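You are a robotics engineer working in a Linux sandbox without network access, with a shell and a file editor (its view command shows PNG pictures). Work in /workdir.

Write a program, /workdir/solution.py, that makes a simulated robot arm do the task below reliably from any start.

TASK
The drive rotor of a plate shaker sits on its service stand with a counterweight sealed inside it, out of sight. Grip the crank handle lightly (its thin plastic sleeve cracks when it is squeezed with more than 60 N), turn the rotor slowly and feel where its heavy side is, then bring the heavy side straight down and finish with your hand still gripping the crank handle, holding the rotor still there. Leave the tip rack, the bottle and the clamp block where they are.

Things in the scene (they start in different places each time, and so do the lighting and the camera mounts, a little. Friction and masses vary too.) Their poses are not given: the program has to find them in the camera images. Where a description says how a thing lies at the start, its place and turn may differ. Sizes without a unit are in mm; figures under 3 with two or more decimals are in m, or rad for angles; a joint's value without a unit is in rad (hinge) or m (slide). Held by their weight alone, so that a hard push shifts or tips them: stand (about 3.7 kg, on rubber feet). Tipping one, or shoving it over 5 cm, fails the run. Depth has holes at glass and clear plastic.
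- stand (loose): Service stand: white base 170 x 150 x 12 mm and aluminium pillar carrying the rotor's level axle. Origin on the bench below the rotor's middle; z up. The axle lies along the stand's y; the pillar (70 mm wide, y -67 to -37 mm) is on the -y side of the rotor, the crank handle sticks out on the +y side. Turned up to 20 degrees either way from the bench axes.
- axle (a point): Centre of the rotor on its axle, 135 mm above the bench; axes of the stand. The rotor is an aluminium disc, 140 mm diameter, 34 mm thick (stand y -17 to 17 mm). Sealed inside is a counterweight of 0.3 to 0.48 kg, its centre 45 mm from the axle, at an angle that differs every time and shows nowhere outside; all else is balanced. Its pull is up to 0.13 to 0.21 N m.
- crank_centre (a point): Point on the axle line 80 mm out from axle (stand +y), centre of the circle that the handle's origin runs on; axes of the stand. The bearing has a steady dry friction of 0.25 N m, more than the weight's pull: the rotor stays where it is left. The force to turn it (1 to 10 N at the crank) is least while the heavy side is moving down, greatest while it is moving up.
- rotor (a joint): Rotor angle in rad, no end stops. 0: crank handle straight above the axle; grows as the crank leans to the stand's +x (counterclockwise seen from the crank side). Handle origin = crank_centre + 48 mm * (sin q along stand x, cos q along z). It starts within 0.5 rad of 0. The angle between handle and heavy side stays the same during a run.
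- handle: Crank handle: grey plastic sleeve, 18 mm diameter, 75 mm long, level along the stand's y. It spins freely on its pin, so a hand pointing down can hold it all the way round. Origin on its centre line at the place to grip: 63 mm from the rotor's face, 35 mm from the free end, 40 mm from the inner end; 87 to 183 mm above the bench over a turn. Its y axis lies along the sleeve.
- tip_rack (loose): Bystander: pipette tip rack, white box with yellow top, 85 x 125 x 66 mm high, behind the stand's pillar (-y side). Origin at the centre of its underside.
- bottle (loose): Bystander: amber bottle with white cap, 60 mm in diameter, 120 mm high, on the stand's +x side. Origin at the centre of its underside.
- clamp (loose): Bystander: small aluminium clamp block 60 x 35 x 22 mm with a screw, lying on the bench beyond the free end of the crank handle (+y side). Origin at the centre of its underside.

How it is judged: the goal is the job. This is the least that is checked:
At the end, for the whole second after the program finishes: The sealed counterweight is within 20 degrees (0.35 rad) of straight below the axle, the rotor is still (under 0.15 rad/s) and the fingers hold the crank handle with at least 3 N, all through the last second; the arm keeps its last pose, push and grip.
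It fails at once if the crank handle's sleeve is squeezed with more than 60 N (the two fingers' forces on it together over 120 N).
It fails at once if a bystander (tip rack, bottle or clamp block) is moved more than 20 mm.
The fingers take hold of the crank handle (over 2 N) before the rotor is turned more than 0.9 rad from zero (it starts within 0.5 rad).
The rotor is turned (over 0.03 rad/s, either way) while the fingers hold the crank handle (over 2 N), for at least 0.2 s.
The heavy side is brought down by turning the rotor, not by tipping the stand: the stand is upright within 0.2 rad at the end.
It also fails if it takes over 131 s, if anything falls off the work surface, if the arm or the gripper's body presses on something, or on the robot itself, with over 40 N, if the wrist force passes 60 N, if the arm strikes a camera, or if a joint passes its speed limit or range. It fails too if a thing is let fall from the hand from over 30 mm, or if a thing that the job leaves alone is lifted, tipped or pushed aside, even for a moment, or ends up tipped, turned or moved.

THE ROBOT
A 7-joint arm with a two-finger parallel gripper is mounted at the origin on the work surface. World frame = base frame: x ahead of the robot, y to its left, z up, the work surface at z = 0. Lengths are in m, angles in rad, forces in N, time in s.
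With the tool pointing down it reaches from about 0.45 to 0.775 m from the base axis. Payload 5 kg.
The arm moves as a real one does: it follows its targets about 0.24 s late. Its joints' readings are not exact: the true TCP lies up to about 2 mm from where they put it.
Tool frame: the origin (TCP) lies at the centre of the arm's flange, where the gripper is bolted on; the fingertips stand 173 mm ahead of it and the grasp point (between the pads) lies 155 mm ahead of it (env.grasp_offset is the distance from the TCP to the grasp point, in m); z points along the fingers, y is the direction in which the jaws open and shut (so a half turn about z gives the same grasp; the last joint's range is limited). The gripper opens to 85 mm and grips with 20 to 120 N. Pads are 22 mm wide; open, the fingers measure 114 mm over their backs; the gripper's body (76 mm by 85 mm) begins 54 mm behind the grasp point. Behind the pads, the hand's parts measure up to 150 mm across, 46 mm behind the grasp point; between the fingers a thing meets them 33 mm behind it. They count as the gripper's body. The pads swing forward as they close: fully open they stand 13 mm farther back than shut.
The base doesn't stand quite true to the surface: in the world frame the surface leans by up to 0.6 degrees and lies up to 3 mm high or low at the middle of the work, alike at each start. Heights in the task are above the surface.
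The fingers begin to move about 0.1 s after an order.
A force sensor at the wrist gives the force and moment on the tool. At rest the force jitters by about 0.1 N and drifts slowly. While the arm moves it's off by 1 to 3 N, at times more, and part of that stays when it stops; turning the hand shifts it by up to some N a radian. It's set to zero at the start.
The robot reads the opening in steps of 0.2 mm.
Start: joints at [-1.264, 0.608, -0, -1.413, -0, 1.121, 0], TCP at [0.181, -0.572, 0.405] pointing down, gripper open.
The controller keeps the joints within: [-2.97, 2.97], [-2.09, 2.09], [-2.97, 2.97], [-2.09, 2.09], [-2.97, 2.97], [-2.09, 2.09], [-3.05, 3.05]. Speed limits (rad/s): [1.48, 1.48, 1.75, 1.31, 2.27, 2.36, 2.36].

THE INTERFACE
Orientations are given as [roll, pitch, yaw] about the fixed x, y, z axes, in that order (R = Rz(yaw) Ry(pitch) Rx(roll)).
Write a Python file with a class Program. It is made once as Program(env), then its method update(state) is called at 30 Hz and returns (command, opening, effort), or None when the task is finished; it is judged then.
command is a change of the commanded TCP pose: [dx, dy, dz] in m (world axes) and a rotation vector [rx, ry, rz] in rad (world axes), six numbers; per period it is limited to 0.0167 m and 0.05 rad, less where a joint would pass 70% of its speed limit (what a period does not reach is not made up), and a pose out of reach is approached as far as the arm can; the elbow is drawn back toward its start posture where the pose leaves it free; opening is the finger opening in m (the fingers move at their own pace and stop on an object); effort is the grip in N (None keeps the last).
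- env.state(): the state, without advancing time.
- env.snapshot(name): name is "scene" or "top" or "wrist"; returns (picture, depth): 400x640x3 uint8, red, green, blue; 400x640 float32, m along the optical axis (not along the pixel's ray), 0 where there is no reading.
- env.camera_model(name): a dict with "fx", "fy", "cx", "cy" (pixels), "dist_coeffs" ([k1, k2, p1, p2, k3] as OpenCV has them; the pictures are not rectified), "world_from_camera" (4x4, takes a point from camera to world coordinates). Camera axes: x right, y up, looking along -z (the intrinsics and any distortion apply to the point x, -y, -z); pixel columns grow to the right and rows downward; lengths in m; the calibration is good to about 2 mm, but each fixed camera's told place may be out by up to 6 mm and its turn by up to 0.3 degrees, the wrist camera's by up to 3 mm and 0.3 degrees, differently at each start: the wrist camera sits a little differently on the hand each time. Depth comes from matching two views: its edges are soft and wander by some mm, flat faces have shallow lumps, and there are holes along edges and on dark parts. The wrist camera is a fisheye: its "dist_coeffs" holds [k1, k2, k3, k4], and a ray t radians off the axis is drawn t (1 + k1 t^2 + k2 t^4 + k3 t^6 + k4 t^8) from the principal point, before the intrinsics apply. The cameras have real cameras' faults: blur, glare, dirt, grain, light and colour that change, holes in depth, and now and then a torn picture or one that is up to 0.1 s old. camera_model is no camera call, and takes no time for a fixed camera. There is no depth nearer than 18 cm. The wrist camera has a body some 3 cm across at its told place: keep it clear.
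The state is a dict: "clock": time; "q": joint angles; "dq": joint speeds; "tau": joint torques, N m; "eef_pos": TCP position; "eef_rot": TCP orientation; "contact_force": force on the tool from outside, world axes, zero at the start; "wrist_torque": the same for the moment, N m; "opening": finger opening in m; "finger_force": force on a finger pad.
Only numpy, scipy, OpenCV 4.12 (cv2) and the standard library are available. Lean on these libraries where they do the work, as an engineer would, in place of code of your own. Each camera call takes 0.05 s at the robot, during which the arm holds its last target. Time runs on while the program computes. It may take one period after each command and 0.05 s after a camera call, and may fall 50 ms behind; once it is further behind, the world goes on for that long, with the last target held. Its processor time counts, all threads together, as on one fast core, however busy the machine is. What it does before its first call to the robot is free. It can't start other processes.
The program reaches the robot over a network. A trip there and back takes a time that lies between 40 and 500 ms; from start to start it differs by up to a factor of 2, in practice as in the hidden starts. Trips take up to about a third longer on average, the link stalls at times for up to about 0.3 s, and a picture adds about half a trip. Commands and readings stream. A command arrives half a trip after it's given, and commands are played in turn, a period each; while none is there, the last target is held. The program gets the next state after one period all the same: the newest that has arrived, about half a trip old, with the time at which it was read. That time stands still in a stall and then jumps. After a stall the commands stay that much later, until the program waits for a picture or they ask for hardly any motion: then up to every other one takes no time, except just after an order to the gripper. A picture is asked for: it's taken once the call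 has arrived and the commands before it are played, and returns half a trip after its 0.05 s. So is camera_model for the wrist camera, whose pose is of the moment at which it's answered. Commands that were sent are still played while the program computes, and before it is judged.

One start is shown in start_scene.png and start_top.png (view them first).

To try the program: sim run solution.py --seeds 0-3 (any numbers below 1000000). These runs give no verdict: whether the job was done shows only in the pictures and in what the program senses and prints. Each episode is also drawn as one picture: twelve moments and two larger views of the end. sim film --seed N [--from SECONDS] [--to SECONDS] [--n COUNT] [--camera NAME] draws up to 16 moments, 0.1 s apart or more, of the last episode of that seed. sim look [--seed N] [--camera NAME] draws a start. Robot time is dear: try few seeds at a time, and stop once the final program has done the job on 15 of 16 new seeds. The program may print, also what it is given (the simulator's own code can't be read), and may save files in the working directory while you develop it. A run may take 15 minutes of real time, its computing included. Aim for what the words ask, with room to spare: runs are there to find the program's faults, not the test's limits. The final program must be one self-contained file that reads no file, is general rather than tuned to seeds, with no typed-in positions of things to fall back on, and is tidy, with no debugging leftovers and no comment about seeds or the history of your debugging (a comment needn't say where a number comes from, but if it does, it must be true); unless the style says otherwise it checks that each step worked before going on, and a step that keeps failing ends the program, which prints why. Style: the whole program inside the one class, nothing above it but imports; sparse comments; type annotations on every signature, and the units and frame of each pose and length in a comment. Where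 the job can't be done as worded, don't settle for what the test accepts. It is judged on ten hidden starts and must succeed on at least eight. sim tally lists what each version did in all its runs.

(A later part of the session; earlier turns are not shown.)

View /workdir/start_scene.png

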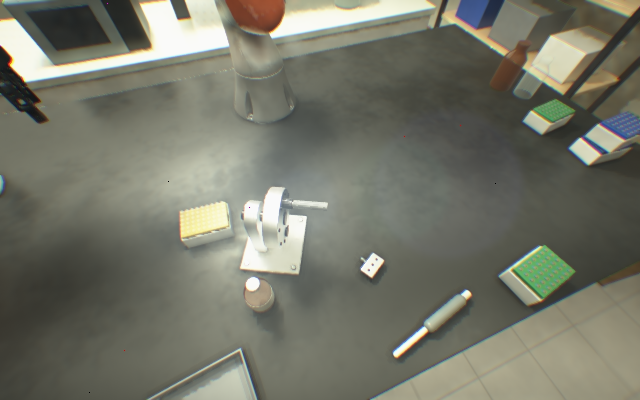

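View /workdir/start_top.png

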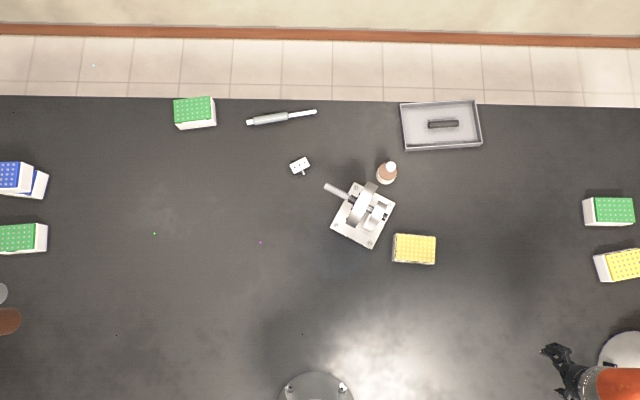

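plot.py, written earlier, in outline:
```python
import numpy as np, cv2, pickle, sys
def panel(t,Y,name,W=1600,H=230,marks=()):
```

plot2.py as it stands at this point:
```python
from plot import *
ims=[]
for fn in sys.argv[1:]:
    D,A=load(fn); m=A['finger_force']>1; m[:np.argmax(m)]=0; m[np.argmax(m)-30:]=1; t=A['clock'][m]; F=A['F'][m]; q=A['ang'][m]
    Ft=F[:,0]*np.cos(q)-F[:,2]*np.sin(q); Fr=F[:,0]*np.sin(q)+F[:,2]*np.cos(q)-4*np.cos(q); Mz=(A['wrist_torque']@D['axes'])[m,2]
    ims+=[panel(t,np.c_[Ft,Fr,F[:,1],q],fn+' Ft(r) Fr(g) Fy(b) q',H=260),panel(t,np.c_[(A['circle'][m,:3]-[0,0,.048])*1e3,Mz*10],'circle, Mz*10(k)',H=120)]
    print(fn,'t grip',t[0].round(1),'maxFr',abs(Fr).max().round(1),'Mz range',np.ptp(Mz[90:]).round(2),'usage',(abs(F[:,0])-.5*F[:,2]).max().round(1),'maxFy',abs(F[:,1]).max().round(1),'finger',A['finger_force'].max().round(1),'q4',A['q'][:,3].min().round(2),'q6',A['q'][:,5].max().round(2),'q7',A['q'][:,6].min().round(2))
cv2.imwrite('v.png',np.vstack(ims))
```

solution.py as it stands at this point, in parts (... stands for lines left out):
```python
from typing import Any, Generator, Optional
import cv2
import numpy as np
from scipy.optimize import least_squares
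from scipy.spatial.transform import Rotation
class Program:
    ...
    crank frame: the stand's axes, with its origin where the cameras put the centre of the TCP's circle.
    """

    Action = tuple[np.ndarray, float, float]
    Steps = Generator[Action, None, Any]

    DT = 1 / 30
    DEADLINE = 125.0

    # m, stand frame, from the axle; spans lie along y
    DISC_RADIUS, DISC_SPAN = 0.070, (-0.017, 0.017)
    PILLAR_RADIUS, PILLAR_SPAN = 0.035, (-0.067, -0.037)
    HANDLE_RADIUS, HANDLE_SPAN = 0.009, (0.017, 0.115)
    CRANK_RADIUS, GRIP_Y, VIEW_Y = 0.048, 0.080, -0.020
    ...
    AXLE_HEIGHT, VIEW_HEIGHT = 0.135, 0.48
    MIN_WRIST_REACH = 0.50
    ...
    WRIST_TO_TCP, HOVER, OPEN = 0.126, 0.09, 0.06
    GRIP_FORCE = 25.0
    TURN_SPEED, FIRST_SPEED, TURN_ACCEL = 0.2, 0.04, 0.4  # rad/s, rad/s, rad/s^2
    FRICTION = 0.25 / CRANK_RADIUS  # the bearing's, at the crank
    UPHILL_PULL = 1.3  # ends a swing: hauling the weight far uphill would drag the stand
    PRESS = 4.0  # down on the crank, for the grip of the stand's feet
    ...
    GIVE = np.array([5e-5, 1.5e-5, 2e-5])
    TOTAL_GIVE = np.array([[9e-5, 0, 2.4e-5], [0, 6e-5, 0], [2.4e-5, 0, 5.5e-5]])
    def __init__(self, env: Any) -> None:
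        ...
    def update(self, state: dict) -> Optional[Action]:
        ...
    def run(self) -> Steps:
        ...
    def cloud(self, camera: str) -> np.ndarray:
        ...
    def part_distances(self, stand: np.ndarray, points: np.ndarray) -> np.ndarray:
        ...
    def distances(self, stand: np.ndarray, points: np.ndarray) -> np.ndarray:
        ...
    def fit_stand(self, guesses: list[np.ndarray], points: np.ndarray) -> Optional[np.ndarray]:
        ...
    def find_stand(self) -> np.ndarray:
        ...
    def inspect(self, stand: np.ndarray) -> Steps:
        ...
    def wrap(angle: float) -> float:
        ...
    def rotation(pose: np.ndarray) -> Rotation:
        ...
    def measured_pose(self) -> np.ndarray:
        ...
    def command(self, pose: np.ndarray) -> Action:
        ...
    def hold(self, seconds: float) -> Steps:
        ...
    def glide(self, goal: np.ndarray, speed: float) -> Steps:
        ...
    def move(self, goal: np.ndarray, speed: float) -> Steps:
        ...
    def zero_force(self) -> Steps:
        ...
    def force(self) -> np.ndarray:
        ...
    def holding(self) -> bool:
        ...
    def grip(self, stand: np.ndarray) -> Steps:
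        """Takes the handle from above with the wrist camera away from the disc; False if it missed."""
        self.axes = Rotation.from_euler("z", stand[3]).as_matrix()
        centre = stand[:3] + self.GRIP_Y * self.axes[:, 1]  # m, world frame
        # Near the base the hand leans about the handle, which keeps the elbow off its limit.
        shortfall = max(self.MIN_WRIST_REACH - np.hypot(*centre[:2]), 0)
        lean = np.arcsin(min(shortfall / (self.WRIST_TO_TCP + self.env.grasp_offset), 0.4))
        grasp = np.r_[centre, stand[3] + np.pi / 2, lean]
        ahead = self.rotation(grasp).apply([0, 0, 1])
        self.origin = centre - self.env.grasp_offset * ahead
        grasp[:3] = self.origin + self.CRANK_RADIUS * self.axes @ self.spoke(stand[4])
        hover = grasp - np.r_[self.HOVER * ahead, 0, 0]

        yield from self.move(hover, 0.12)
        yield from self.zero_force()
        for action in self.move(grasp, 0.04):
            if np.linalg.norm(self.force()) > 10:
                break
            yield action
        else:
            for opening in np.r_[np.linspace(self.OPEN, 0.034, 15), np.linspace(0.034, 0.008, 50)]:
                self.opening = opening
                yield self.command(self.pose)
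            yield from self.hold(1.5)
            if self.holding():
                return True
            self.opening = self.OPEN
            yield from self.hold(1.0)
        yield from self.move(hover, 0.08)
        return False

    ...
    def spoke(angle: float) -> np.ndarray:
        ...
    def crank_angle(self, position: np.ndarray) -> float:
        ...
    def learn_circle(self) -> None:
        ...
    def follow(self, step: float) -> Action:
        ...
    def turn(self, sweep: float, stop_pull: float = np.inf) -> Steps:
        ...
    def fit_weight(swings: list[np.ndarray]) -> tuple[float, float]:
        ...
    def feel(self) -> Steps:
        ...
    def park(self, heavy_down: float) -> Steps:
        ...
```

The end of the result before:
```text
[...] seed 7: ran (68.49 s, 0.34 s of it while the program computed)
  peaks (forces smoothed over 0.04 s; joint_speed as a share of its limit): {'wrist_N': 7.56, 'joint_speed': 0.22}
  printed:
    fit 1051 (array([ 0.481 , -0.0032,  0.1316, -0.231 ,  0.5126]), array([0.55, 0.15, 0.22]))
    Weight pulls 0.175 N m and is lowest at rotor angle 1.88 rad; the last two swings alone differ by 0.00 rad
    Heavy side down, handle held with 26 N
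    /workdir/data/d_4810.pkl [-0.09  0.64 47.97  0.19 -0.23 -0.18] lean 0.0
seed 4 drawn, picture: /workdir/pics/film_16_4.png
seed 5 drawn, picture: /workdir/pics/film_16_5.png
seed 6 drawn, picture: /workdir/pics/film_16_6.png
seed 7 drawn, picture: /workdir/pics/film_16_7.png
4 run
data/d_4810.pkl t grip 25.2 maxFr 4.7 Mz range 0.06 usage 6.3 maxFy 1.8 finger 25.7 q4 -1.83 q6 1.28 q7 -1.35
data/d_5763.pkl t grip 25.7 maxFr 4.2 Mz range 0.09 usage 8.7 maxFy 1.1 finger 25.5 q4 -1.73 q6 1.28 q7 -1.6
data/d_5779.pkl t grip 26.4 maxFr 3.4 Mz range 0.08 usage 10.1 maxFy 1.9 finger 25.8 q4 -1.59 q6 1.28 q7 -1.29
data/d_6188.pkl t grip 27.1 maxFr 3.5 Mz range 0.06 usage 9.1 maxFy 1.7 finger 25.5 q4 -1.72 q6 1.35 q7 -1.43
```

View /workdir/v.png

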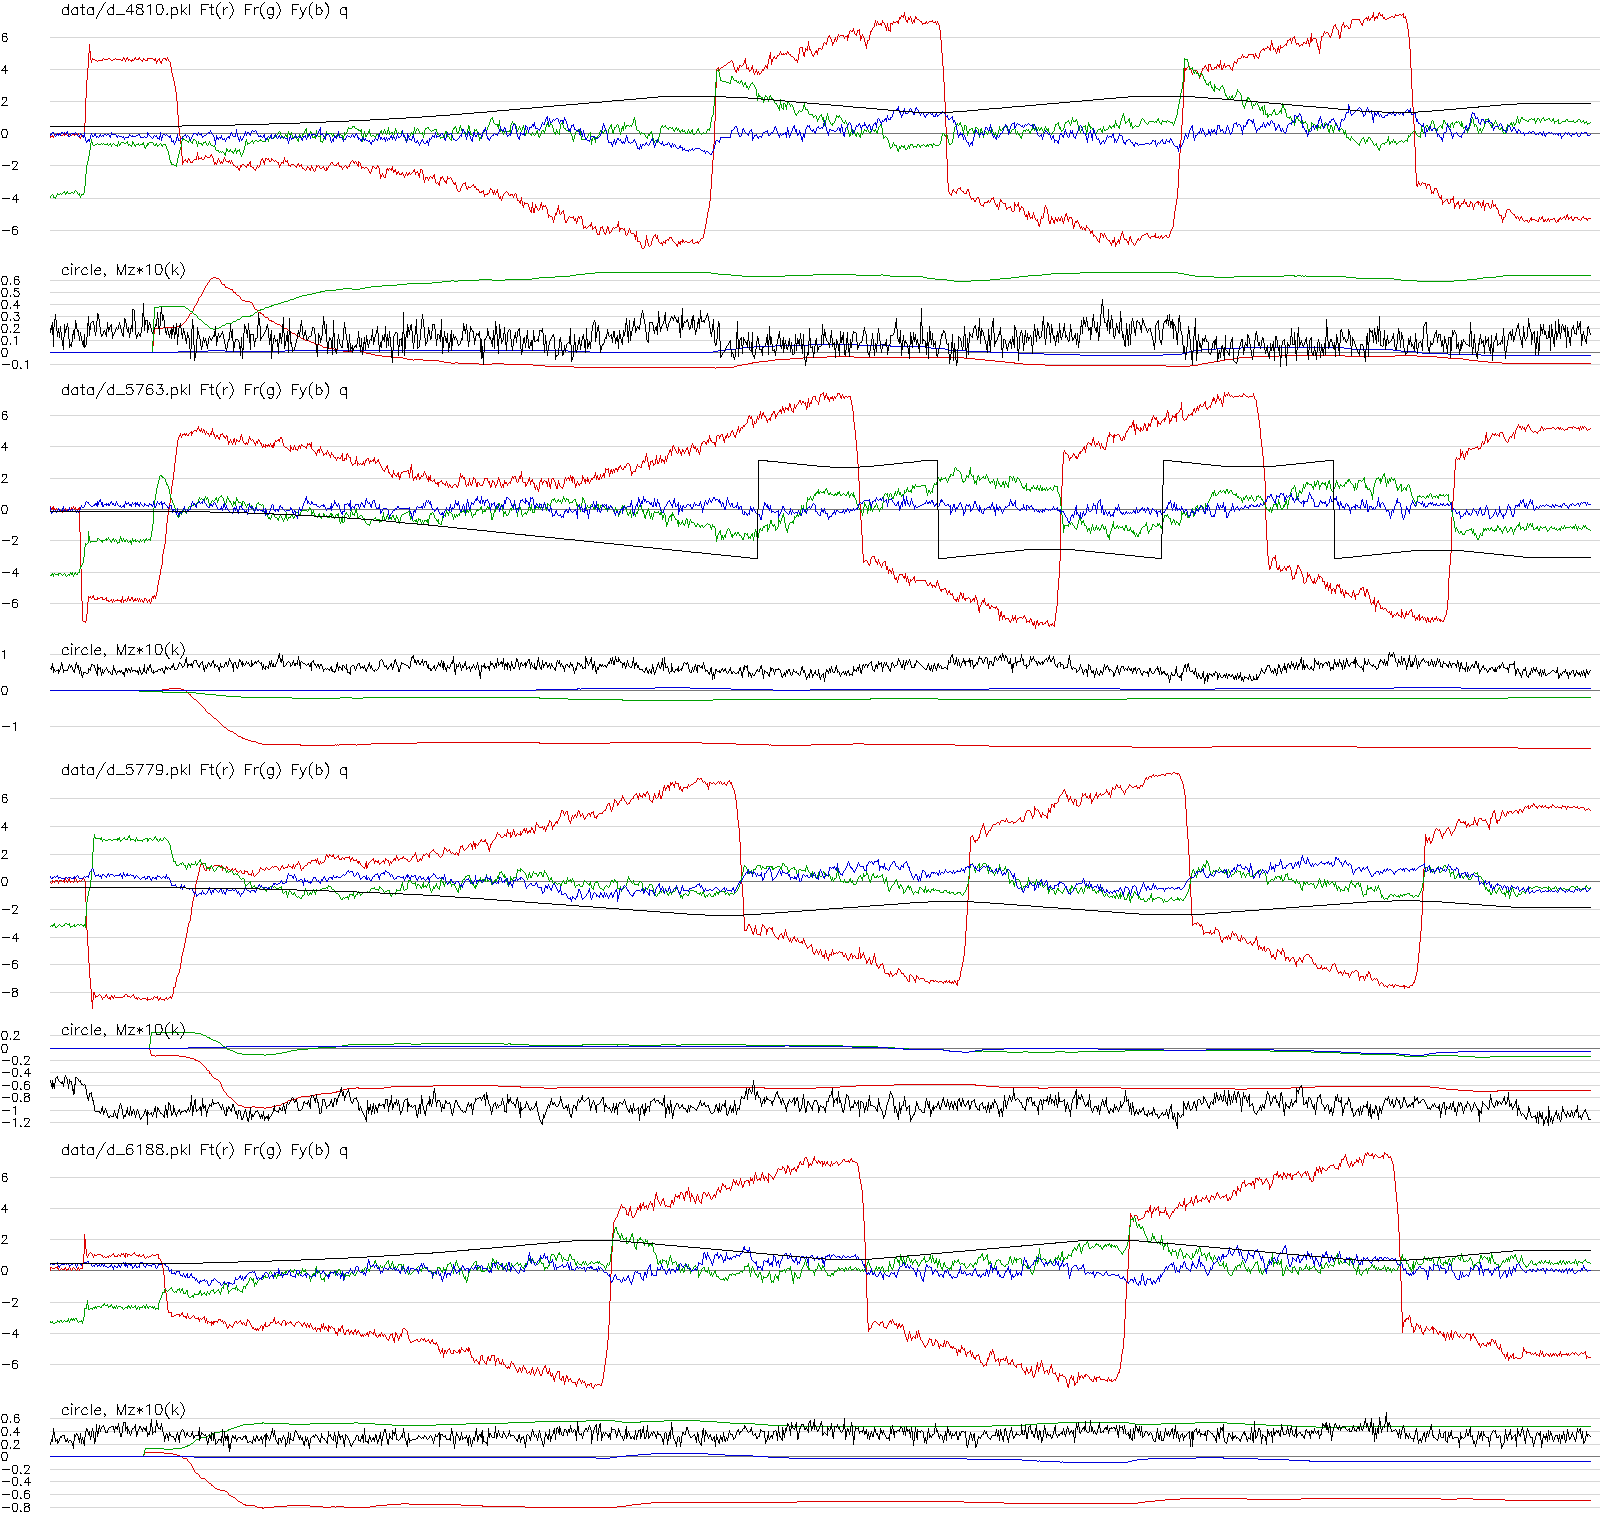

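```bash
cd /workdir; python3 - <<'E'
s=open('solution.py').read()
a='''            if np.linalg.norm(self.force()) > 10:
                break
            yield action
'''
assert a in s
s=s.replace(a,'''            yield action
            if np.linalg.norm(self.force()) > 10:
                print("The hand touched something on its way down")
                break
''')
a='''                return True
            self.opening = self.OPEN
'''
assert a in s
s=s.replace(a,'''                return True
            print(f"No hold on the handle, opening {self.state['opening']:.4f} m")
            self.opening = self.OPEN
''')
s=s.replace("    DEADLINE = 125.0","    DEADLINE = 128.0")
open('solution.py','w').write(s)
from plot import *
import glob
for fn in glob.glob('data/d_*'):
    D,A=load(fn); i=np.argmax(A['finger_force']>1); M=(A['wrist_torque']-A['wrist_torque'][i-400:i-60].mean(0))@D['axes']; F=A['F']
    k=slice(-900,None); c=np.linalg.lstsq(np.c_[M[k,1],np.ones(900)],F[k,0],rcond=None)[0]; print(fn,'x zero error by moment',c.round(2))
E
cat solution.py
```

View /workdir/pics/film_16_5.png

```text
data/d_6188.pkl x zero error by moment [-5.14  0.04]
data/d_5779.pkl x zero error by moment [-5.01 -0.06]
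data/d_5763.pkl x zero error by moment [-5.11 -0.12]
data/d_4810.pkl x zero error by moment [-5.06 -0.04]
from typing import Any, Generator, Optional

import cv2
import numpy as np
from scipy.optimize import least_squares
from scipy.spatial.transform import Rotation


class Program:
    """Grips the crank, rocks the weight across its lowest point to feel where that is, and parks it there.

    Lengths are in m, angles in rad, forces in N, times in s.
    pose:  TCP [x, y, z, yaw, lean], world frame; lean tips the downward hand about its own x.
    stand: [x, y, z of the axle, yaw], world frame, followed by the rotor angle.
    crank frame: the stand's axes, with its origin where the cameras put the centre of the TCP's circle.
    """

    Action = tuple[np.ndarray, float, float]
    Steps = Generator[Action, None, Any]

    DT = 1 / 30
    DEADLINE = 128.0

    # m, stand frame, from the axle; spans lie along y
    DISC_RADIUS, DISC_SPAN = 0.070, (-0.017, 0.017)
    PILLAR_RADIUS, PILLAR_SPAN = 0.035, (-0.067, -0.037)
    HANDLE_RADIUS, HANDLE_SPAN = 0.009, (0.017, 0.115)
    CRANK_RADIUS, GRIP_Y, VIEW_Y = 0.048, 0.080, -0.020

    # m, world frame: heights, and distances from the base axis
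    AXLE_HEIGHT, VIEW_HEIGHT = 0.135, 0.48
    MIN_WRIST_REACH = 0.50

    # m, tool frame
    WRIST_TO_TCP, HOVER, OPEN = 0.126, 0.09, 0.06
    GRIP_FORCE = 25.0

    TURN_SPEED, FIRST_SPEED, TURN_ACCEL = 0.2, 0.04, 0.4  # rad/s, rad/s, rad/s^2
    FRICTION = 0.25 / CRANK_RADIUS  # the bearing's, at the crank
    UPHILL_PULL = 1.3  # ends a swing: hauling the weight far uphill would drag the stand
    PRESS = 4.0  # down on the crank, for the grip of the stand's feet

    # m/N, crank frame: the give of fingers and stand, and of these together with the arm
    GIVE = np.array([5e-5, 1.5e-5, 2e-5])
    TOTAL_GIVE = np.array([[9e-5, 0, 2.4e-5], [0, 6e-5, 0], [2.4e-5, 0, 5.5e-5]])

    def __init__(self, env: Any) -> None:
        self.env = env
        self.state = env.state()
        self.pose = self.measured_pose()
        self.opening = self.OPEN
        self.zero = np.zeros(3)  # N, world frame: the wrist force with nothing in the hand
        self.origin, self.axes = np.zeros(3), np.eye(3)  # the crank frame in the world frame
        # The TCP's circle, m, crank frame: centre x, centre z, radius, and y as a + b sin q + c cos q.
        self.circle = np.array([0, 0, self.CRANK_RADIUS, 0, 0, 0])
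        self.covariance = np.diag(np.square([3e-3, 3e-3, 1e-4, 5e-4, 1e-3, 5e-4]))
        self.turned, self.explored = 0.0, 0.0  # from where the handle was gripped: now, and at most
        self.pull, self.rub = 0.0, 0.0  # the weight's and the bearing's force on the hand, along the circle
        self.steps = self.run()

    def update(self, state: dict) -> Optional[Action]:
        self.state = state
        try:
            if state["clock"] > self.DEADLINE:
                raise RuntimeError("out of time")
            return next(self.steps, None)
        except RuntimeError as error:
            print(f"Stopped: {error}")
            return None

    def run(self) -> Steps:
        stand = self.find_stand()
        for _ in range(2):
            stand = yield from self.inspect(stand)
            if (yield from self.grip(stand)):
                break
        else:
            raise RuntimeError("the fingers did not close on the crank handle")
        heavy_down = yield from self.feel()
        yield from self.park(heavy_down)

    # Seeing

    def cloud(self, camera: str) -> np.ndarray:
        """Points at the height of the rotor's upper half; m, world frame."""
        depth = self.env.snapshot(camera)[1]
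        model = self.env.camera_model(camera)
        rows, cols = np.nonzero(depth > 0)
        if len(rows) == 0:
            return np.empty((0, 3))
        matrix = np.array([[model["fx"], 0, model["cx"]], [0, model["fy"], model["cy"]], [0, 0, 1]])
        undistort = cv2.fisheye.undistortPoints if camera == "wrist" else cv2.undistortPoints
        pixels = np.c_[cols, rows].astype(float)[:, None]
        x, y = undistort(pixels, matrix, np.asarray(model["dist_coeffs"]))[:, 0].T
        local = np.c_[x, -y, -np.ones(len(x))] * depth[rows, cols, None]
        mount = np.asarray(model["world_from_camera"])
        points = local @ mount[:3, :3].T + mount[:3, 3]
        return points[(points[:, 2] > self.AXLE_HEIGHT) & (points[:, 2] < self.AXLE_HEIGHT + 0.09)]

    def part_distances(self, stand: np.ndarray, points: np.ndarray) -> np.ndarray:
        """Signed distances (m) of world points from the disc, the handle and the pillar."""
        x, y, z = ((points - stand[:3]) @ Rotation.from_euler("z", stand[3]).as_matrix()).T
        pin_x, pin_z = self.CRANK_RADIUS * np.sin(stand[4]), self.CRANK_RADIUS * np.cos(stand[4])
        across = np.array([np.hypot(x, z) - self.DISC_RADIUS,
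                           np.hypot(x - pin_x, z - pin_z) - self.HANDLE_RADIUS,
                           np.hypot(x, np.maximum(z, 0)) - self.PILLAR_RADIUS])
        spans = np.array([self.DISC_SPAN, self.HANDLE_SPAN, self.PILLAR_SPAN])
        along = np.maximum(spans[:, :1] - y, y - spans[:, 1:])
        outside = np.hypot(np.maximum(across, 0), np.maximum(along, 0))
        return outside + np.minimum(np.maximum(across, along), 0)

    def distances(self, stand: np.ndarray, points: np.ndarray) -> np.ndarray:
        return self.part_distances(stand, points).min(axis=0)

    def fit_stand(self, guesses: list[np.ndarray], points: np.ndarray) -> Optional[np.ndarray]:
        """The stand that fits the world points (m) best, or None if they don't look like it."""
        if len(points) < 200:
            return None
        points = points[::1 + len(points) // 2000]
        fits = [least_squares(self.distances, guess, args=(points,), loss="soft_l1", f_scale=0.0015,
                              x_scale=[1, 1, 1, 20, 20], max_nfev=40) for guess in guesses]
        stand = fits[np.argmin([fit.cost for fit in fits])].x
        stand[4] = self.wrap(stand[4])
        disc, handle, pillar = np.abs(self.part_distances(stand, points)) < 0.005
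        matches = np.mean(disc | handle | pillar) > 0.8 and disc.mean() > 0.3 and handle.mean() > 0.05
        plausible = abs(stand[2] - self.AXLE_HEIGHT) < 0.02 and np.abs(stand[3:]).max() < 0.85
        return stand if matches and plausible else None

    def find_stand(self) -> np.ndarray:
        for camera in ("top", "scene") * 3:
            points = self.cloud(camera)
            points = points[(points[:, 0] > 0.25) & (np.hypot(points[:, 0], points[:, 1]) < 0.9)]
            for _ in range(3):
                if len(points) == 0:
                    break
                cells, counts = np.unique(np.round(points[:, :2] / 0.04), axis=0, return_counts=True)
                near = np.linalg.norm(points[:, :2] - 0.04 * cells[counts.argmax()], axis=1) < 0.17
                middle = np.median(points[near, :2], axis=0)
                guesses = [np.r_[middle, self.AXLE_HEIGHT, yaw, 0] for yaw in (-0.35, 0, 0.35)]
                stand = self.fit_stand(guesses, points[near])
                if stand is not None:
                    return stand
                points = points[~near]
        raise RuntimeError("the stand was not found in the fixed cameras")

    def inspect(self, stand: np.ndarray) -> Steps:
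        """Refines the stand with the wrist camera until two views agree."""
        yield from self.glide(np.r_[self.pose[:2], self.VIEW_HEIGHT, self.pose[3:]], 0.15)
        views: list[np.ndarray] = []
        for shift in (-0.015, 0.015, 0.0, -0.03, 0.03):  # m, stand y
            offset = Rotation.from_euler("z", stand[3]).apply([0, self.VIEW_Y + shift, 0])
            yield from self.move(np.r_[stand[:2] + offset[:2], self.VIEW_HEIGHT, stand[3] + np.pi / 2, 0], 0.2)
            points = self.cloud("wrist")
            view = self.fit_stand([stand], points[self.distances(stand, points) < 0.025])
            if view is None:
                continue
            for earlier in views:
                if np.all(np.abs(view - earlier) < [0.002, 0.002, 0.002, 0.02, 0.05]):
                    return (view + earlier) / 2
            views.append(view)
        raise RuntimeError("the wrist camera gave no two matching views of the rotor")

    # Moving

    @staticmethod
    def wrap(angle: float) -> float:
        return (angle + np.pi) % (2 * np.pi) - np.pi

    @staticmethod
    def rotation(pose: np.ndarray) -> Rotation:
        return Rotation.from_euler("xyz", [np.pi + pose[4], 0, pose[3]])

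    def measured_pose(self) -> np.ndarray:
        roll, _, yaw = self.state["eef_rot"]
        return np.r_[self.state["eef_pos"], yaw, self.wrap(roll - np.pi)]

    def command(self, pose: np.ndarray) -> Action:
        turn = (self.rotation(pose) * self.rotation(self.pose).inv()).as_rotvec()
        change = np.r_[pose[:3] - self.pose[:3], turn]
        self.pose = pose
        return change, self.opening, self.GRIP_FORCE

    def hold(self, seconds: float) -> Steps:
        for _ in range(round(seconds / self.DT)):
            yield self.command(self.pose)

    def glide(self, goal: np.ndarray, speed: float) -> Steps:
        """Straight to a pose, at up to speed (m/s)."""
        start, change = self.pose, goal - self.pose
        seconds = max(1.5 * np.linalg.norm(change[:3]) / speed, 1.5 * np.abs(change[3:]).max(), 0.6)
        for share in np.linspace(0, 1, round(seconds / self.DT) + 1)[1:]:
            yield self.command(start + change * share ** 2 * (3 - 2 * share))

    def move(self, goal: np.ndarray, speed: float) -> Steps:
        """Glides to a pose and checks that the arm got there."""
        for _ in range(3):
            yield from self.glide(goal, speed)
            for _ in range(round(2.5 / self.DT)):
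                error = np.abs(self.measured_pose() - goal)
                if error[:3].max() < 3e-4 and error[3:].max() < 3e-3:
                    yield from self.hold(0.3)
                    return
                yield self.command(self.pose)
            self.pose = self.measured_pose()
        raise RuntimeError(f"the arm did not reach {goal.round(3)}")

    # Gripping

    def zero_force(self) -> Steps:
        """Averages the wrist force over loops in free air: an offset would pass for the weight."""
        start, readings = self.pose, []
        for share in np.linspace(0, 1, round(8 / self.DT)):
            angle = 4 * np.pi * share ** 2 * (3 - 2 * share)
            loop = 0.02 * np.array([np.sin(angle), 0, 1 - np.cos(angle)])  # m, crank frame
            yield self.command(start + np.r_[self.axes @ loop, 0, 0])
            readings.append(self.state["contact_force"])
        self.zero = np.mean(readings, axis=0)

    def force(self) -> np.ndarray:
        """N, crank frame."""
        return (self.state["contact_force"] - self.zero) @ self.axes

    def holding(self) -> bool:
        return self.state["finger_force"] > 10 and abs(self.state["opening"] - 2 * self.HANDLE_RADIUS) < 0.004

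    def grip(self, stand: np.ndarray) -> Steps:
        """Takes the handle from above with the wrist camera away from the disc; False if it missed."""
        self.axes = Rotation.from_euler("z", stand[3]).as_matrix()
        centre = stand[:3] + self.GRIP_Y * self.axes[:, 1]  # m, world frame
        # Near the base the hand leans about the handle, which keeps the elbow off its limit.
        shortfall = max(self.MIN_WRIST_REACH - np.hypot(*centre[:2]), 0)
        lean = np.arcsin(min(shortfall / (self.WRIST_TO_TCP + self.env.grasp_offset), 0.4))
        grasp = np.r_[centre, stand[3] + np.pi / 2, lean]
        ahead = self.rotation(grasp).apply([0, 0, 1])
        self.origin = centre - self.env.grasp_offset * ahead
        grasp[:3] = self.origin + self.CRANK_RADIUS * self.axes @ self.spoke(stand[4])
        hover = grasp - np.r_[self.HOVER * ahead, 0, 0]

        yield from self.move(hover, 0.12)
        yield from self.zero_force()
        for action in self.move(grasp, 0.04):
            yield action
            if np.linalg.norm(self.force()) > 10:
                print("The hand touched something on its way down")
                break
        else:
            for opening in np.r_[np.linspace(self.OPEN, 0.034, 15), np.linspace(0.034, 0.008, 50)]:
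                self.opening = opening
                yield self.command(self.pose)
            yield from self.hold(1.5)
            if self.holding():
                return True
            print(f"No hold on the handle, opening {self.state['opening']:.4f} m")
            self.opening = self.OPEN
            yield from self.hold(1.0)
        yield from self.move(hover, 0.08)
        return False

    # Turning

    @staticmethod
    def spoke(angle: float) -> np.ndarray:
        """Unit vector from the circle's centre to the handle, crank frame."""
        return np.array([np.sin(angle), 0, np.cos(angle)])

    def crank_angle(self, position: np.ndarray) -> float:
        """Rotor angle that goes with a TCP position (m, world frame)."""
        x, _, z = (position - self.origin) @ self.axes
        return np.arctan2(x - self.circle[0], z - self.circle[1])

    def learn_circle(self) -> None:
        """Kalman step. Position and force are read together, so the link's delay doesn't upset it."""
        # Where the TCP would be if nothing bent; m, crank frame.
        x, y, z = (self.state["eef_pos"] - self.origin) @ self.axes + self.GIVE * self.force()
        x, z = x - self.circle[0], z - self.circle[1]
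        radius = np.hypot(x, z)
        sin, cos = x / radius, z / radius
        jacobian = np.array([[sin, cos, 1, 0, 0, 0], [0, 0, 0, 1, sin, cos]])
        miss = np.array([radius - self.circle[2], y - jacobian[1] @ self.circle])
        prior = self.covariance + np.diag(np.square([1e-5, 1e-5, 1e-5, 1e-5, 3e-6, 3e-6]))
        gain = prior @ jacobian.T @ np.linalg.inv(jacobian @ prior @ jacobian.T + 3e-4 ** 2 * np.eye(2))
        self.circle = self.circle + gain @ miss
        self.covariance = prior - gain @ jacobian @ prior

    def follow(self, step: float) -> Action:
        """Advances the hand by step (rad) along the learnt circle, allowing for its bending."""
        self.turned += step
        self.explored = max(self.explored, abs(self.turned))
        angle = self.crank_angle(self.pose[:3]) + step
        spoke, tangent = self.spoke(angle), self.spoke(angle + np.pi / 2)
        wind_up = step * self.CRANK_RADIUS / (tangent @ self.TOTAL_GIVE @ tangent)
        self.rub = np.clip(self.rub - wind_up, -self.FRICTION, self.FRICTION)
        load = (self.pull + self.rub) * tangent + self.PRESS * spoke[2] * spoke
        x, z, radius, y, y_sin, y_cos = self.circle
        radius -= spoke @ self.TOTAL_GIVE @ load
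        target = np.array([x, y + y_sin * spoke[0] + y_cos * spoke[2], z]) + radius * spoke  # m, crank frame
        return self.command(np.r_[self.origin + self.axes @ target, self.pose[3:]])

    def turn(self, sweep: float, stop_pull: float = np.inf) -> Steps:
        """Turns the rotor by sweep, or until the weight pulls back with stop_pull.

        Returns rows of [rotor angle, force on the hand along the circle, direction].
        """
        direction, left = np.sign(sweep), abs(sweep)
        speed, strain, blocked, clock = 0.0, 0.0, 0.0, -1.0
        start, samples = self.crank_angle(self.pose[:3]), []
        while left > 0:
            if not self.holding():
                raise RuntimeError("lost hold of the crank handle")
            if self.state["clock"] > clock:
                clock = self.state["clock"]
                self.learn_circle()
                angle, force = self.crank_angle(self.state["eef_pos"]), self.force()
                drag = force @ self.spoke(angle + np.pi / 2)
                radial = force @ self.spoke(angle) - self.PRESS * np.cos(angle)
                strain += 0.3 * (np.linalg.norm([radial, force[1], max(abs(drag) - 9, 0)]) - strain)
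                if samples or direction * self.wrap(angle - start) > 0.06:
                    samples.append([angle, drag, direction])
                    self.pull += 0.15 * (drag + direction * self.FRICTION - self.pull)
            if len(samples) > 20 and -direction * self.pull > stop_pull:
                left = min(left, speed ** 2 / (2 * self.TURN_ACCEL))
            # Creep until the circle is known, and give way before side forces can shift the stand.
            ease = np.clip((7 - strain) / 4, 0, 1)
            blocked = blocked + self.DT if ease < 0.1 else 0.0
            if blocked > 6:
                raise RuntimeError(f"the crank is blocked, force {self.force().round(1)} N")
            cruise = min(self.TURN_SPEED, self.FIRST_SPEED + 0.2 * self.explored)
            speed = min(speed + self.TURN_ACCEL * self.DT, cruise * ease, np.sqrt(2 * self.TURN_ACCEL * left))
            left -= speed * self.DT
            yield self.follow(direction * speed * self.DT)
        yield from self.hold(0.8)
        return np.array(samples)

    @staticmethod
    def fit_weight(swings: list[np.ndarray]) -> tuple[float, float]:
        """Rotor angle with the weight straight down, and the weight's full pull at the crank."""
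        angle, drag, direction = np.vstack(swings).T
        terms = np.c_[np.sin(angle), np.cos(angle), direction]
        sine, cosine, _ = np.linalg.lstsq(terms, drag, rcond=None)[0]
        return np.pi - np.arctan2(cosine, sine), np.hypot(sine, cosine)

    def feel(self) -> Steps:
        """Swings to and fro until the latest swings agree on the heavy side; returns its lowest angle."""
        # The first swing may be the hard way round: take it with the handle going down, not up.
        direction = np.copysign(1, self.crank_angle(self.pose[:3]))
        swings = []
        for _ in range(6):
            swings.append((yield from self.turn(direction * 2 * np.pi, self.UPHILL_PULL)))
            direction = -direction
            if len(swings) < 4:
                continue
            heavy_down, pull = self.fit_weight(swings)
            gap = abs(self.wrap(heavy_down - self.fit_weight(swings[-2:])[0]))
            print(f"Weight pulls {pull * self.CRANK_RADIUS:.3f} N m and is lowest at rotor angle "
                  f"{self.wrap(heavy_down):.2f} rad; the last two swings alone differ by {gap:.2f} rad")
            if gap < 0.12 and 1.5 < pull < 6:
                return heavy_down
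        raise RuntimeError("the swings gave no clear heavy side")

    def park(self, heavy_down: float) -> Steps:
        for _ in range(3):
            yield from self.turn(self.wrap(heavy_down - self.crank_angle(self.pose[:3])))
            yield from self.hold(1.5)
            error = self.wrap(heavy_down - self.crank_angle(self.state["eef_pos"]))
            if abs(error) < 0.04 and self.holding() and np.abs(self.state["dq"]).max() < 0.02:
                print(f"Heavy side down, handle held with {self.state['finger_force']:.0f} N")
                return
        raise RuntimeError("the rotor did not come to rest with the heavy side down")
```

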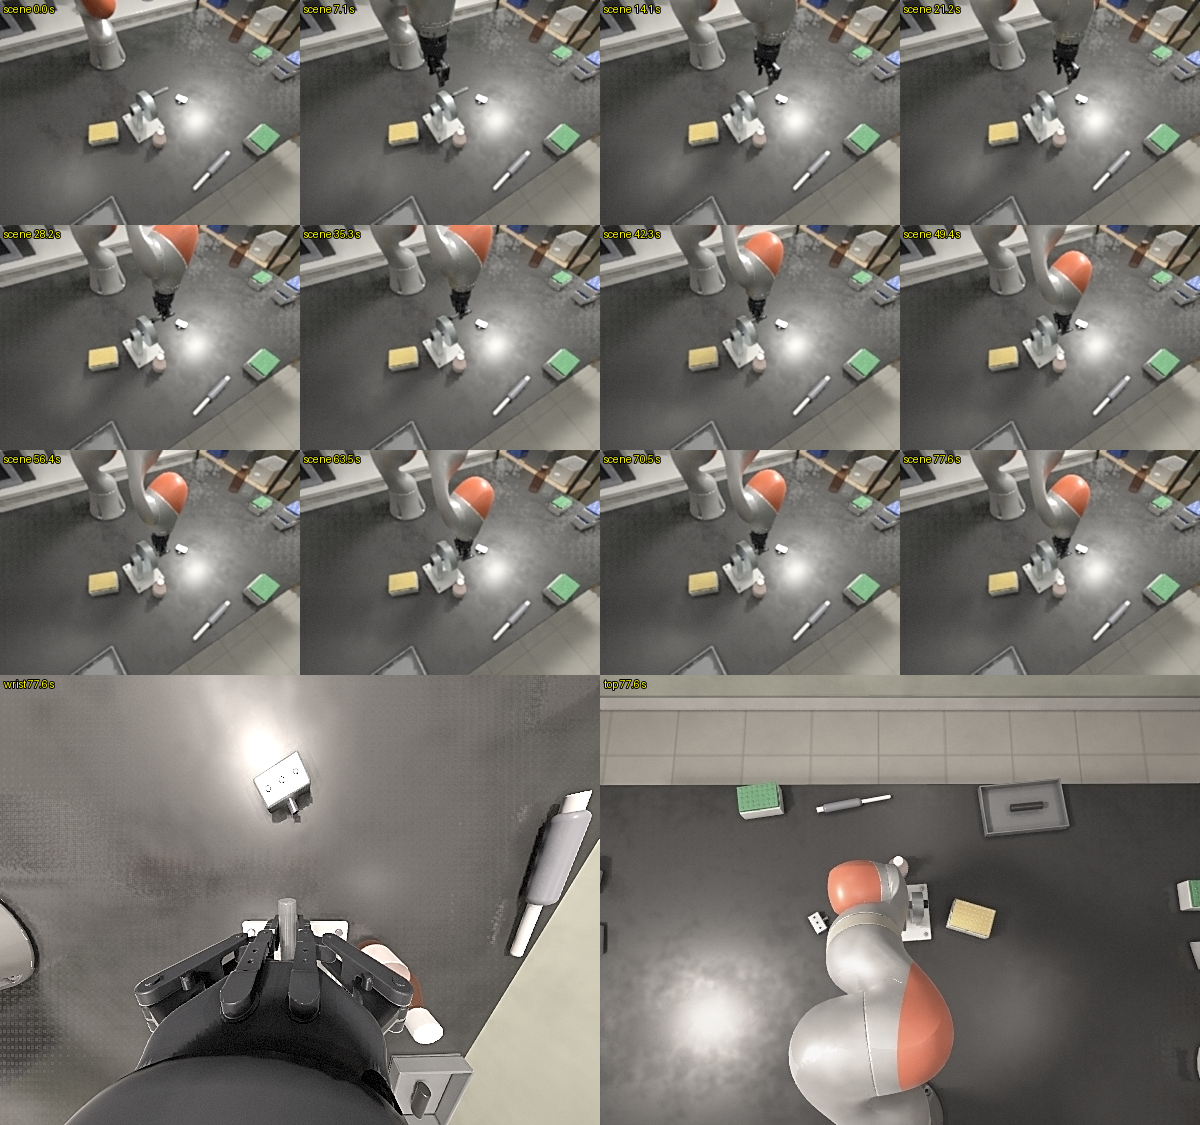

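```bash
cd /workdir; sim run solution.py --seeds 100-107
```

```text
seed 100: ran (76.42 s, 0.28 s of it while the program computed)
  peaks (forces smoothed over 0.04 s; joint_speed as a share of its limit): {'wrist_N': 7.52, 'joint_speed': 0.23}
  printed:
    Weight pulls 0.197 N m and is lowest at rotor angle 3.14 rad; the last two swings alone differ by 0.00 rad
    Heavy side down, handle held with 25 N
seed 101: ran (73.91 s, 0.28 s of it while the program computed)
  peaks (forces smoothed over 0.04 s; joint_speed as a share of its limit): {'wrist_N': 9.01, 'joint_speed': 0.2}
  printed:
    Weight pulls 0.184 N m and is lowest at rotor angle -2.48 rad; the last two swings alone differ by 0.01 rad
    Heavy side down, handle held with 26 N
seed 102: ran (70.28 s, 0.33 s of it while the program computed)
  peaks (forces smoothed over 0.04 s; joint_speed as a share of its limit): {'wrist_N': 9.49, 'joint_speed': 0.2}
  printed:
    Weight pulls 0.181 N m and is lowest at rotor angle -1.68 rad; the last two swings alone differ by 0.00 rad
    Heavy side down, handle held with 25 N
seed 103: ran (69.9 s, 0.24 s of it while the program computed)
  peaks (forces smoothed over 0.04 s; joint_speed as a share of its limit): {'wrist_N': 10.4, 'joint_speed': 0.29}
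  printed:
    Weight pulls 0.193 N m and is lowest at rotor angle -1.26 rad; the last two swings alone differ by 0.02 rad
    Heavy side down, handle held with 26 N
seed 104: ran (73.32 s, 0.29 s of it while the program computed)
  peaks (forces smoothed over 0.04 s; joint_speed as a share of its limit): {'wrist_N': 9.16, 'joint_speed': 0.21}
  printed:
    Weight pulls 0.196 N m and is lowest at rotor angle -2.11 rad; the last two swings alone differ by 0.01 rad
    Heavy side down, handle held with 26 N
seed 105: ran (82.59 s, 0.13 s of it while the program computed)
  peaks (forces smoothed over 0.04 s; joint_speed as a share of its limit): {'wrist_N': 7.9, 'joint_speed': 0.23}
  printed:
    Weight pulls 0.177 N m and is lowest at rotor angle 3.14 rad; the last two swings alone differ by 0.01 rad
    Heavy side down, handle held with 26 N
seed 106: ran (80.28 s, 0.33 s of it while the program computed)
  peaks (forces smoothed over 0.04 s; joint_speed as a share of its limit): {'wrist_N': 8.85, 'joint_speed': 0.26}
  printed:
    Weight pulls 0.166 N m and is lowest at rotor angle -2.64 rad; the last two swings alone differ by 0.01 rad
    Heavy side down, handle held with 25 N
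seed 107: ran (77.72 s, 0.33 s of it while the program computed)
  peaks (forces smoothed over 0.04 s; joint_speed as a share of its limit): {'wrist_N': 9.83, 'joint_speed': 0.23}
  printed:
    Weight pulls 0.142 N m and is lowest at rotor angle -2.35 rad; the last two swings alone differ by 0.02 rad
    Heavy side down, handle held with 26 N
seed 100 drawn, picture: /workdir/pics/film_24_100.png
seed 101 drawn, picture: /workdir/pics/film_24_101.png
seed 102 drawn, picture: /workdir/pics/film_24_102.png
seed 103 drawn, picture: /workdir/pics/film_24_103.png
seed 104 drawn, picture: /workdir/pics/film_24_104.png
seed 105 drawn, picture: /workdir/pics/film_24_105.png
seed 106 drawn, picture: /workdir/pics/film_24_106.png
seed 107 drawn, picture: /workdir/pics/film_24_107.png
8 run
```

```bash
cd /workdir; sim run solution.py --seeds 108-115; cat solution.py tail.txt > dev.py; mv data/d_* old/; sim run dev.py --seeds 105 | grep -v fit; python3 plot2.py data/d_*.pkl
python3 - <<'E'
import cv2,glob,numpy as np
T=[]
for s in range(100,116):
    f=sorted(glob.glob(f'/workdir/pics/film_*_{s}.png'),key=lambda x:int(x.split('_')[1]))[0]; im=cv2.imread(f)
    t=np.hstack([cv2.resize(im[50:190,70:230],None,fx=1.25,fy=1.25),cv2.resize(im[500:640,970:1130],None,fx=1.25,fy=1.25)])
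    w=cv2.resize(im[830:1030,100:500],(400,200)); cv2.putText(w,str(s),(5,20),0,.7,(0,0,255),2); T.append(np.vstack([t,w]))
cv2.imwrite('/workdir/ends.png',np.vstack([np.hstack(T[i:i+4]) for i in range(0,16,4)]))
E
sim tally
```

View /workdir/v.png

View /workdir/ends.png

```text
seed 108: ran (71.88 s, 0.23 s of it while the program computed)
  peaks (forces smoothed over 0.04 s; joint_speed as a share of its limit): {'wrist_N': 9.17, 'joint_speed': 0.23}
  printed:
    Weight pulls 0.200 N m and is lowest at rotor angle -1.92 rad; the last two swings alone differ by 0.00 rad
    Heavy side down, handle held with 26 N
seed 109: ran (73.36 s, 0.23 s of it while the program computed)
  peaks (forces smoothed over 0.04 s; joint_speed as a share of its limit): {'wrist_N': 9.89, 'joint_speed': 0.21}
  printed:
    Weight pulls 0.165 N m and is lowest at rotor angle -1.57 rad; the last two swings alone differ by 0.01 rad
    Heavy side down, handle held with 25 N
seed 110: ran (72.6 s, 0.37 s of it while the program computed)
  peaks (forces smoothed over 0.04 s; joint_speed as a share of its limit): {'wrist_N': 8.34, 'joint_speed': 0.22}
  printed:
    Weight pulls 0.183 N m and is lowest at rotor angle 2.22 rad; the last two swings alone differ by 0.00 rad
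    Heavy side down, handle held with 25 N
seed 111: ran (80.49 s, 0.18 s of it while the program computed)
  peaks (forces smoothed over 0.04 s; joint_speed as a share of its limit): {'wrist_N': 9.99, 'joint_speed': 0.25}
  printed:
    Weight pulls 0.185 N m and is lowest at rotor angle 2.66 rad; the last two swings alone differ by 0.01 rad
    Heavy side down, handle held with 25 N
seed 112: ran (71.6 s, 0.23 s of it while the program computed)
  peaks (forces smoothed over 0.04 s; joint_speed as a share of its limit): {'wrist_N': 10.3, 'joint_speed': 0.22}
  printed:
    Weight pulls 0.210 N m and is lowest at rotor angle 1.80 rad; the last two swings alone differ by 0.00 rad
    Heavy side down, handle held with 25 N
seed 113: ran (76.77 s, 0.3 s of it while the program computed)
  peaks (forces smoothed over 0.04 s; joint_speed as a share of its limit): {'wrist_N': 7.84, 'joint_speed': 0.27}
  printed:
    Weight pulls 0.147 N m and is lowest at rotor angle 1.87 rad; the last two swings alone differ by 0.00 rad
    Heavy side down, handle held with 26 N
seed 114: ran (67.27 s)
  peaks (forces smoothed over 0.04 s; joint_speed as a share of its limit): {'wrist_N': 11.57, 'joint_speed': 0.21}
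  printed:
    Weight pulls 0.211 N m and is lowest at rotor angle -1.30 rad; the last two swings alone differ by 0.01 rad
    Heavy side down, handle held with 25 N
seed 115: ran (68.01 s, 0.14 s of it while the program computed)
  peaks (forces smoothed over 0.04 s; joint_speed as a share of its limit): {'wrist_N': 7.61, 'joint_speed': 0.25}
  printed:
    Weight pulls 0.204 N m and is lowest at rotor angle 1.62 rad; the last two swings alone differ by 0.01 rad
    Heavy side down, handle held with 25 N
seed 108 drawn, picture: /workdir/pics/film_32_108.png
seed 109 drawn, picture: /workdir/pics/film_32_109.png
seed 110 drawn, picture: /workdir/pics/film_32_110.png
seed 111 drawn, picture: /workdir/pics/film_32_111.png
seed 112 drawn, picture: /workdir/pics/film_32_112.png
seed 113 drawn, picture: /workdir/pics/film_32_113.png
seed 114 drawn, picture: /workdir/pics/film_32_114.png
seed 115 drawn, picture: /workdir/pics/film_32_115.png
8 run
seed 105: ran (82.56 s)
  peaks (forces smoothed over 0.04 s; joint_speed as a share of its limit): {'wrist_N': 7.91, 'joint_speed': 0.23}
  printed:
    Weight pulls 0.178 N m and is lowest at rotor angle 3.14 rad; the last two swings alone differ by 0.01 rad
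    Heavy side down, handle held with 26 N
    /workdir/data/d_6099.pkl [-2.25 -0.12 48.09  0.18 -0.66 -0.18] lean 0.0
seed 105 drawn, picture: /workdir/pics/film_33_105.png
1 run
data/d_6099.pkl t grip 27.6 maxFr 4.4 Mz range 0.08 usage 9.4 maxFy 1.3 finger 25.5 q4 -1.74 q6 1.33 q7 -1.64
version 1, probe.py: 4 runs, on seeds 0-3; peak wrist force 0 N, highest fall 0 mm, largest shift of a thing to be left alone 0 mm
version 2, exp1.py: 2 runs, on seeds 1-2; peak wrist force 52 N, highest fall 0 mm, largest shift of a thing to be left alone 0 mm
version 3, dev.py: 3 runs, on seeds 1-3; peak wrist force 17 N, highest fall 0 mm, largest shift of a thing to be left alone 0 mm
version 4, dev.py: 3 runs, on seeds 2-4; peak wrist force 9 N, highest fall 0 mm, largest shift of a thing to be left alone 0 mm
version 5, dev.py: 4 runs, on seeds 4-7; peak wrist force 11 N, highest fall 0 mm, largest shift of a thing to be left alone 0 mm
version 6, solution.py as it stands: 16 runs, on seeds 100-115; peak wrist force 12 N, highest fall 0 mm, largest shift of a thing to be left alone 0 mm
version 7, dev.py: 1 runs, on seeds 105; peak wrist force 8 N, highest fall 0 mm, largest shift of a thing to be left alone 0 mm
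```

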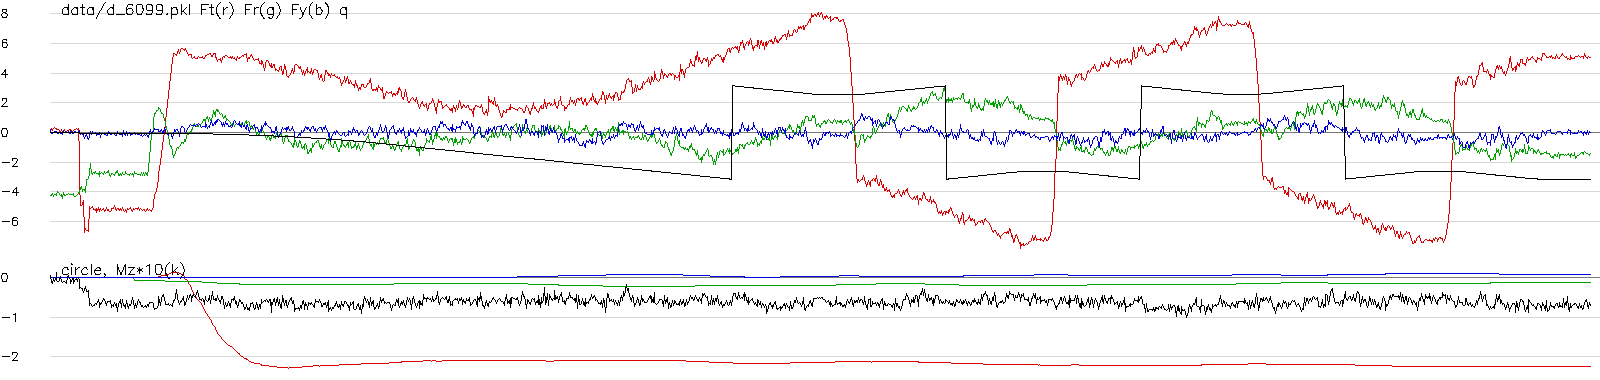

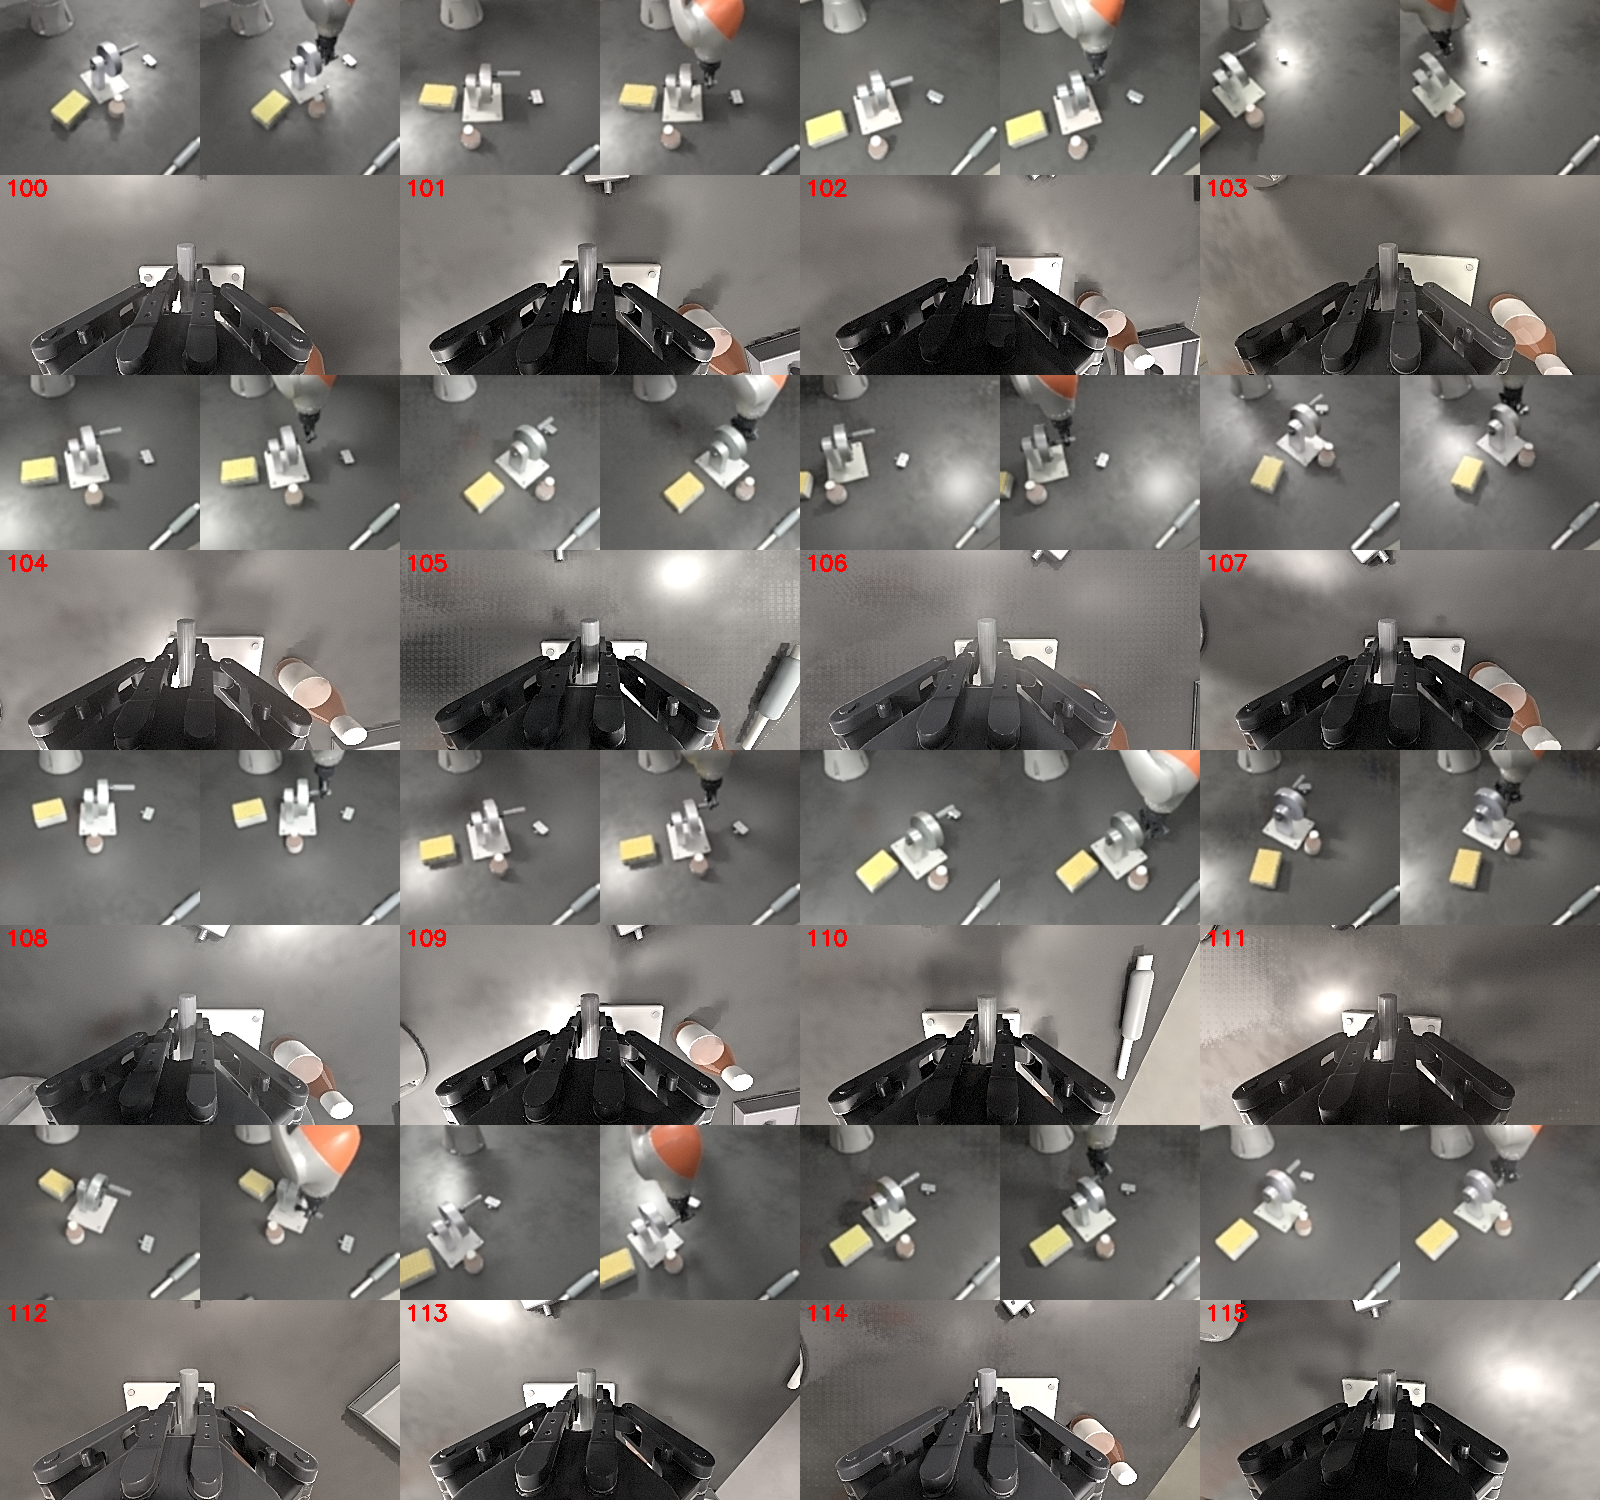

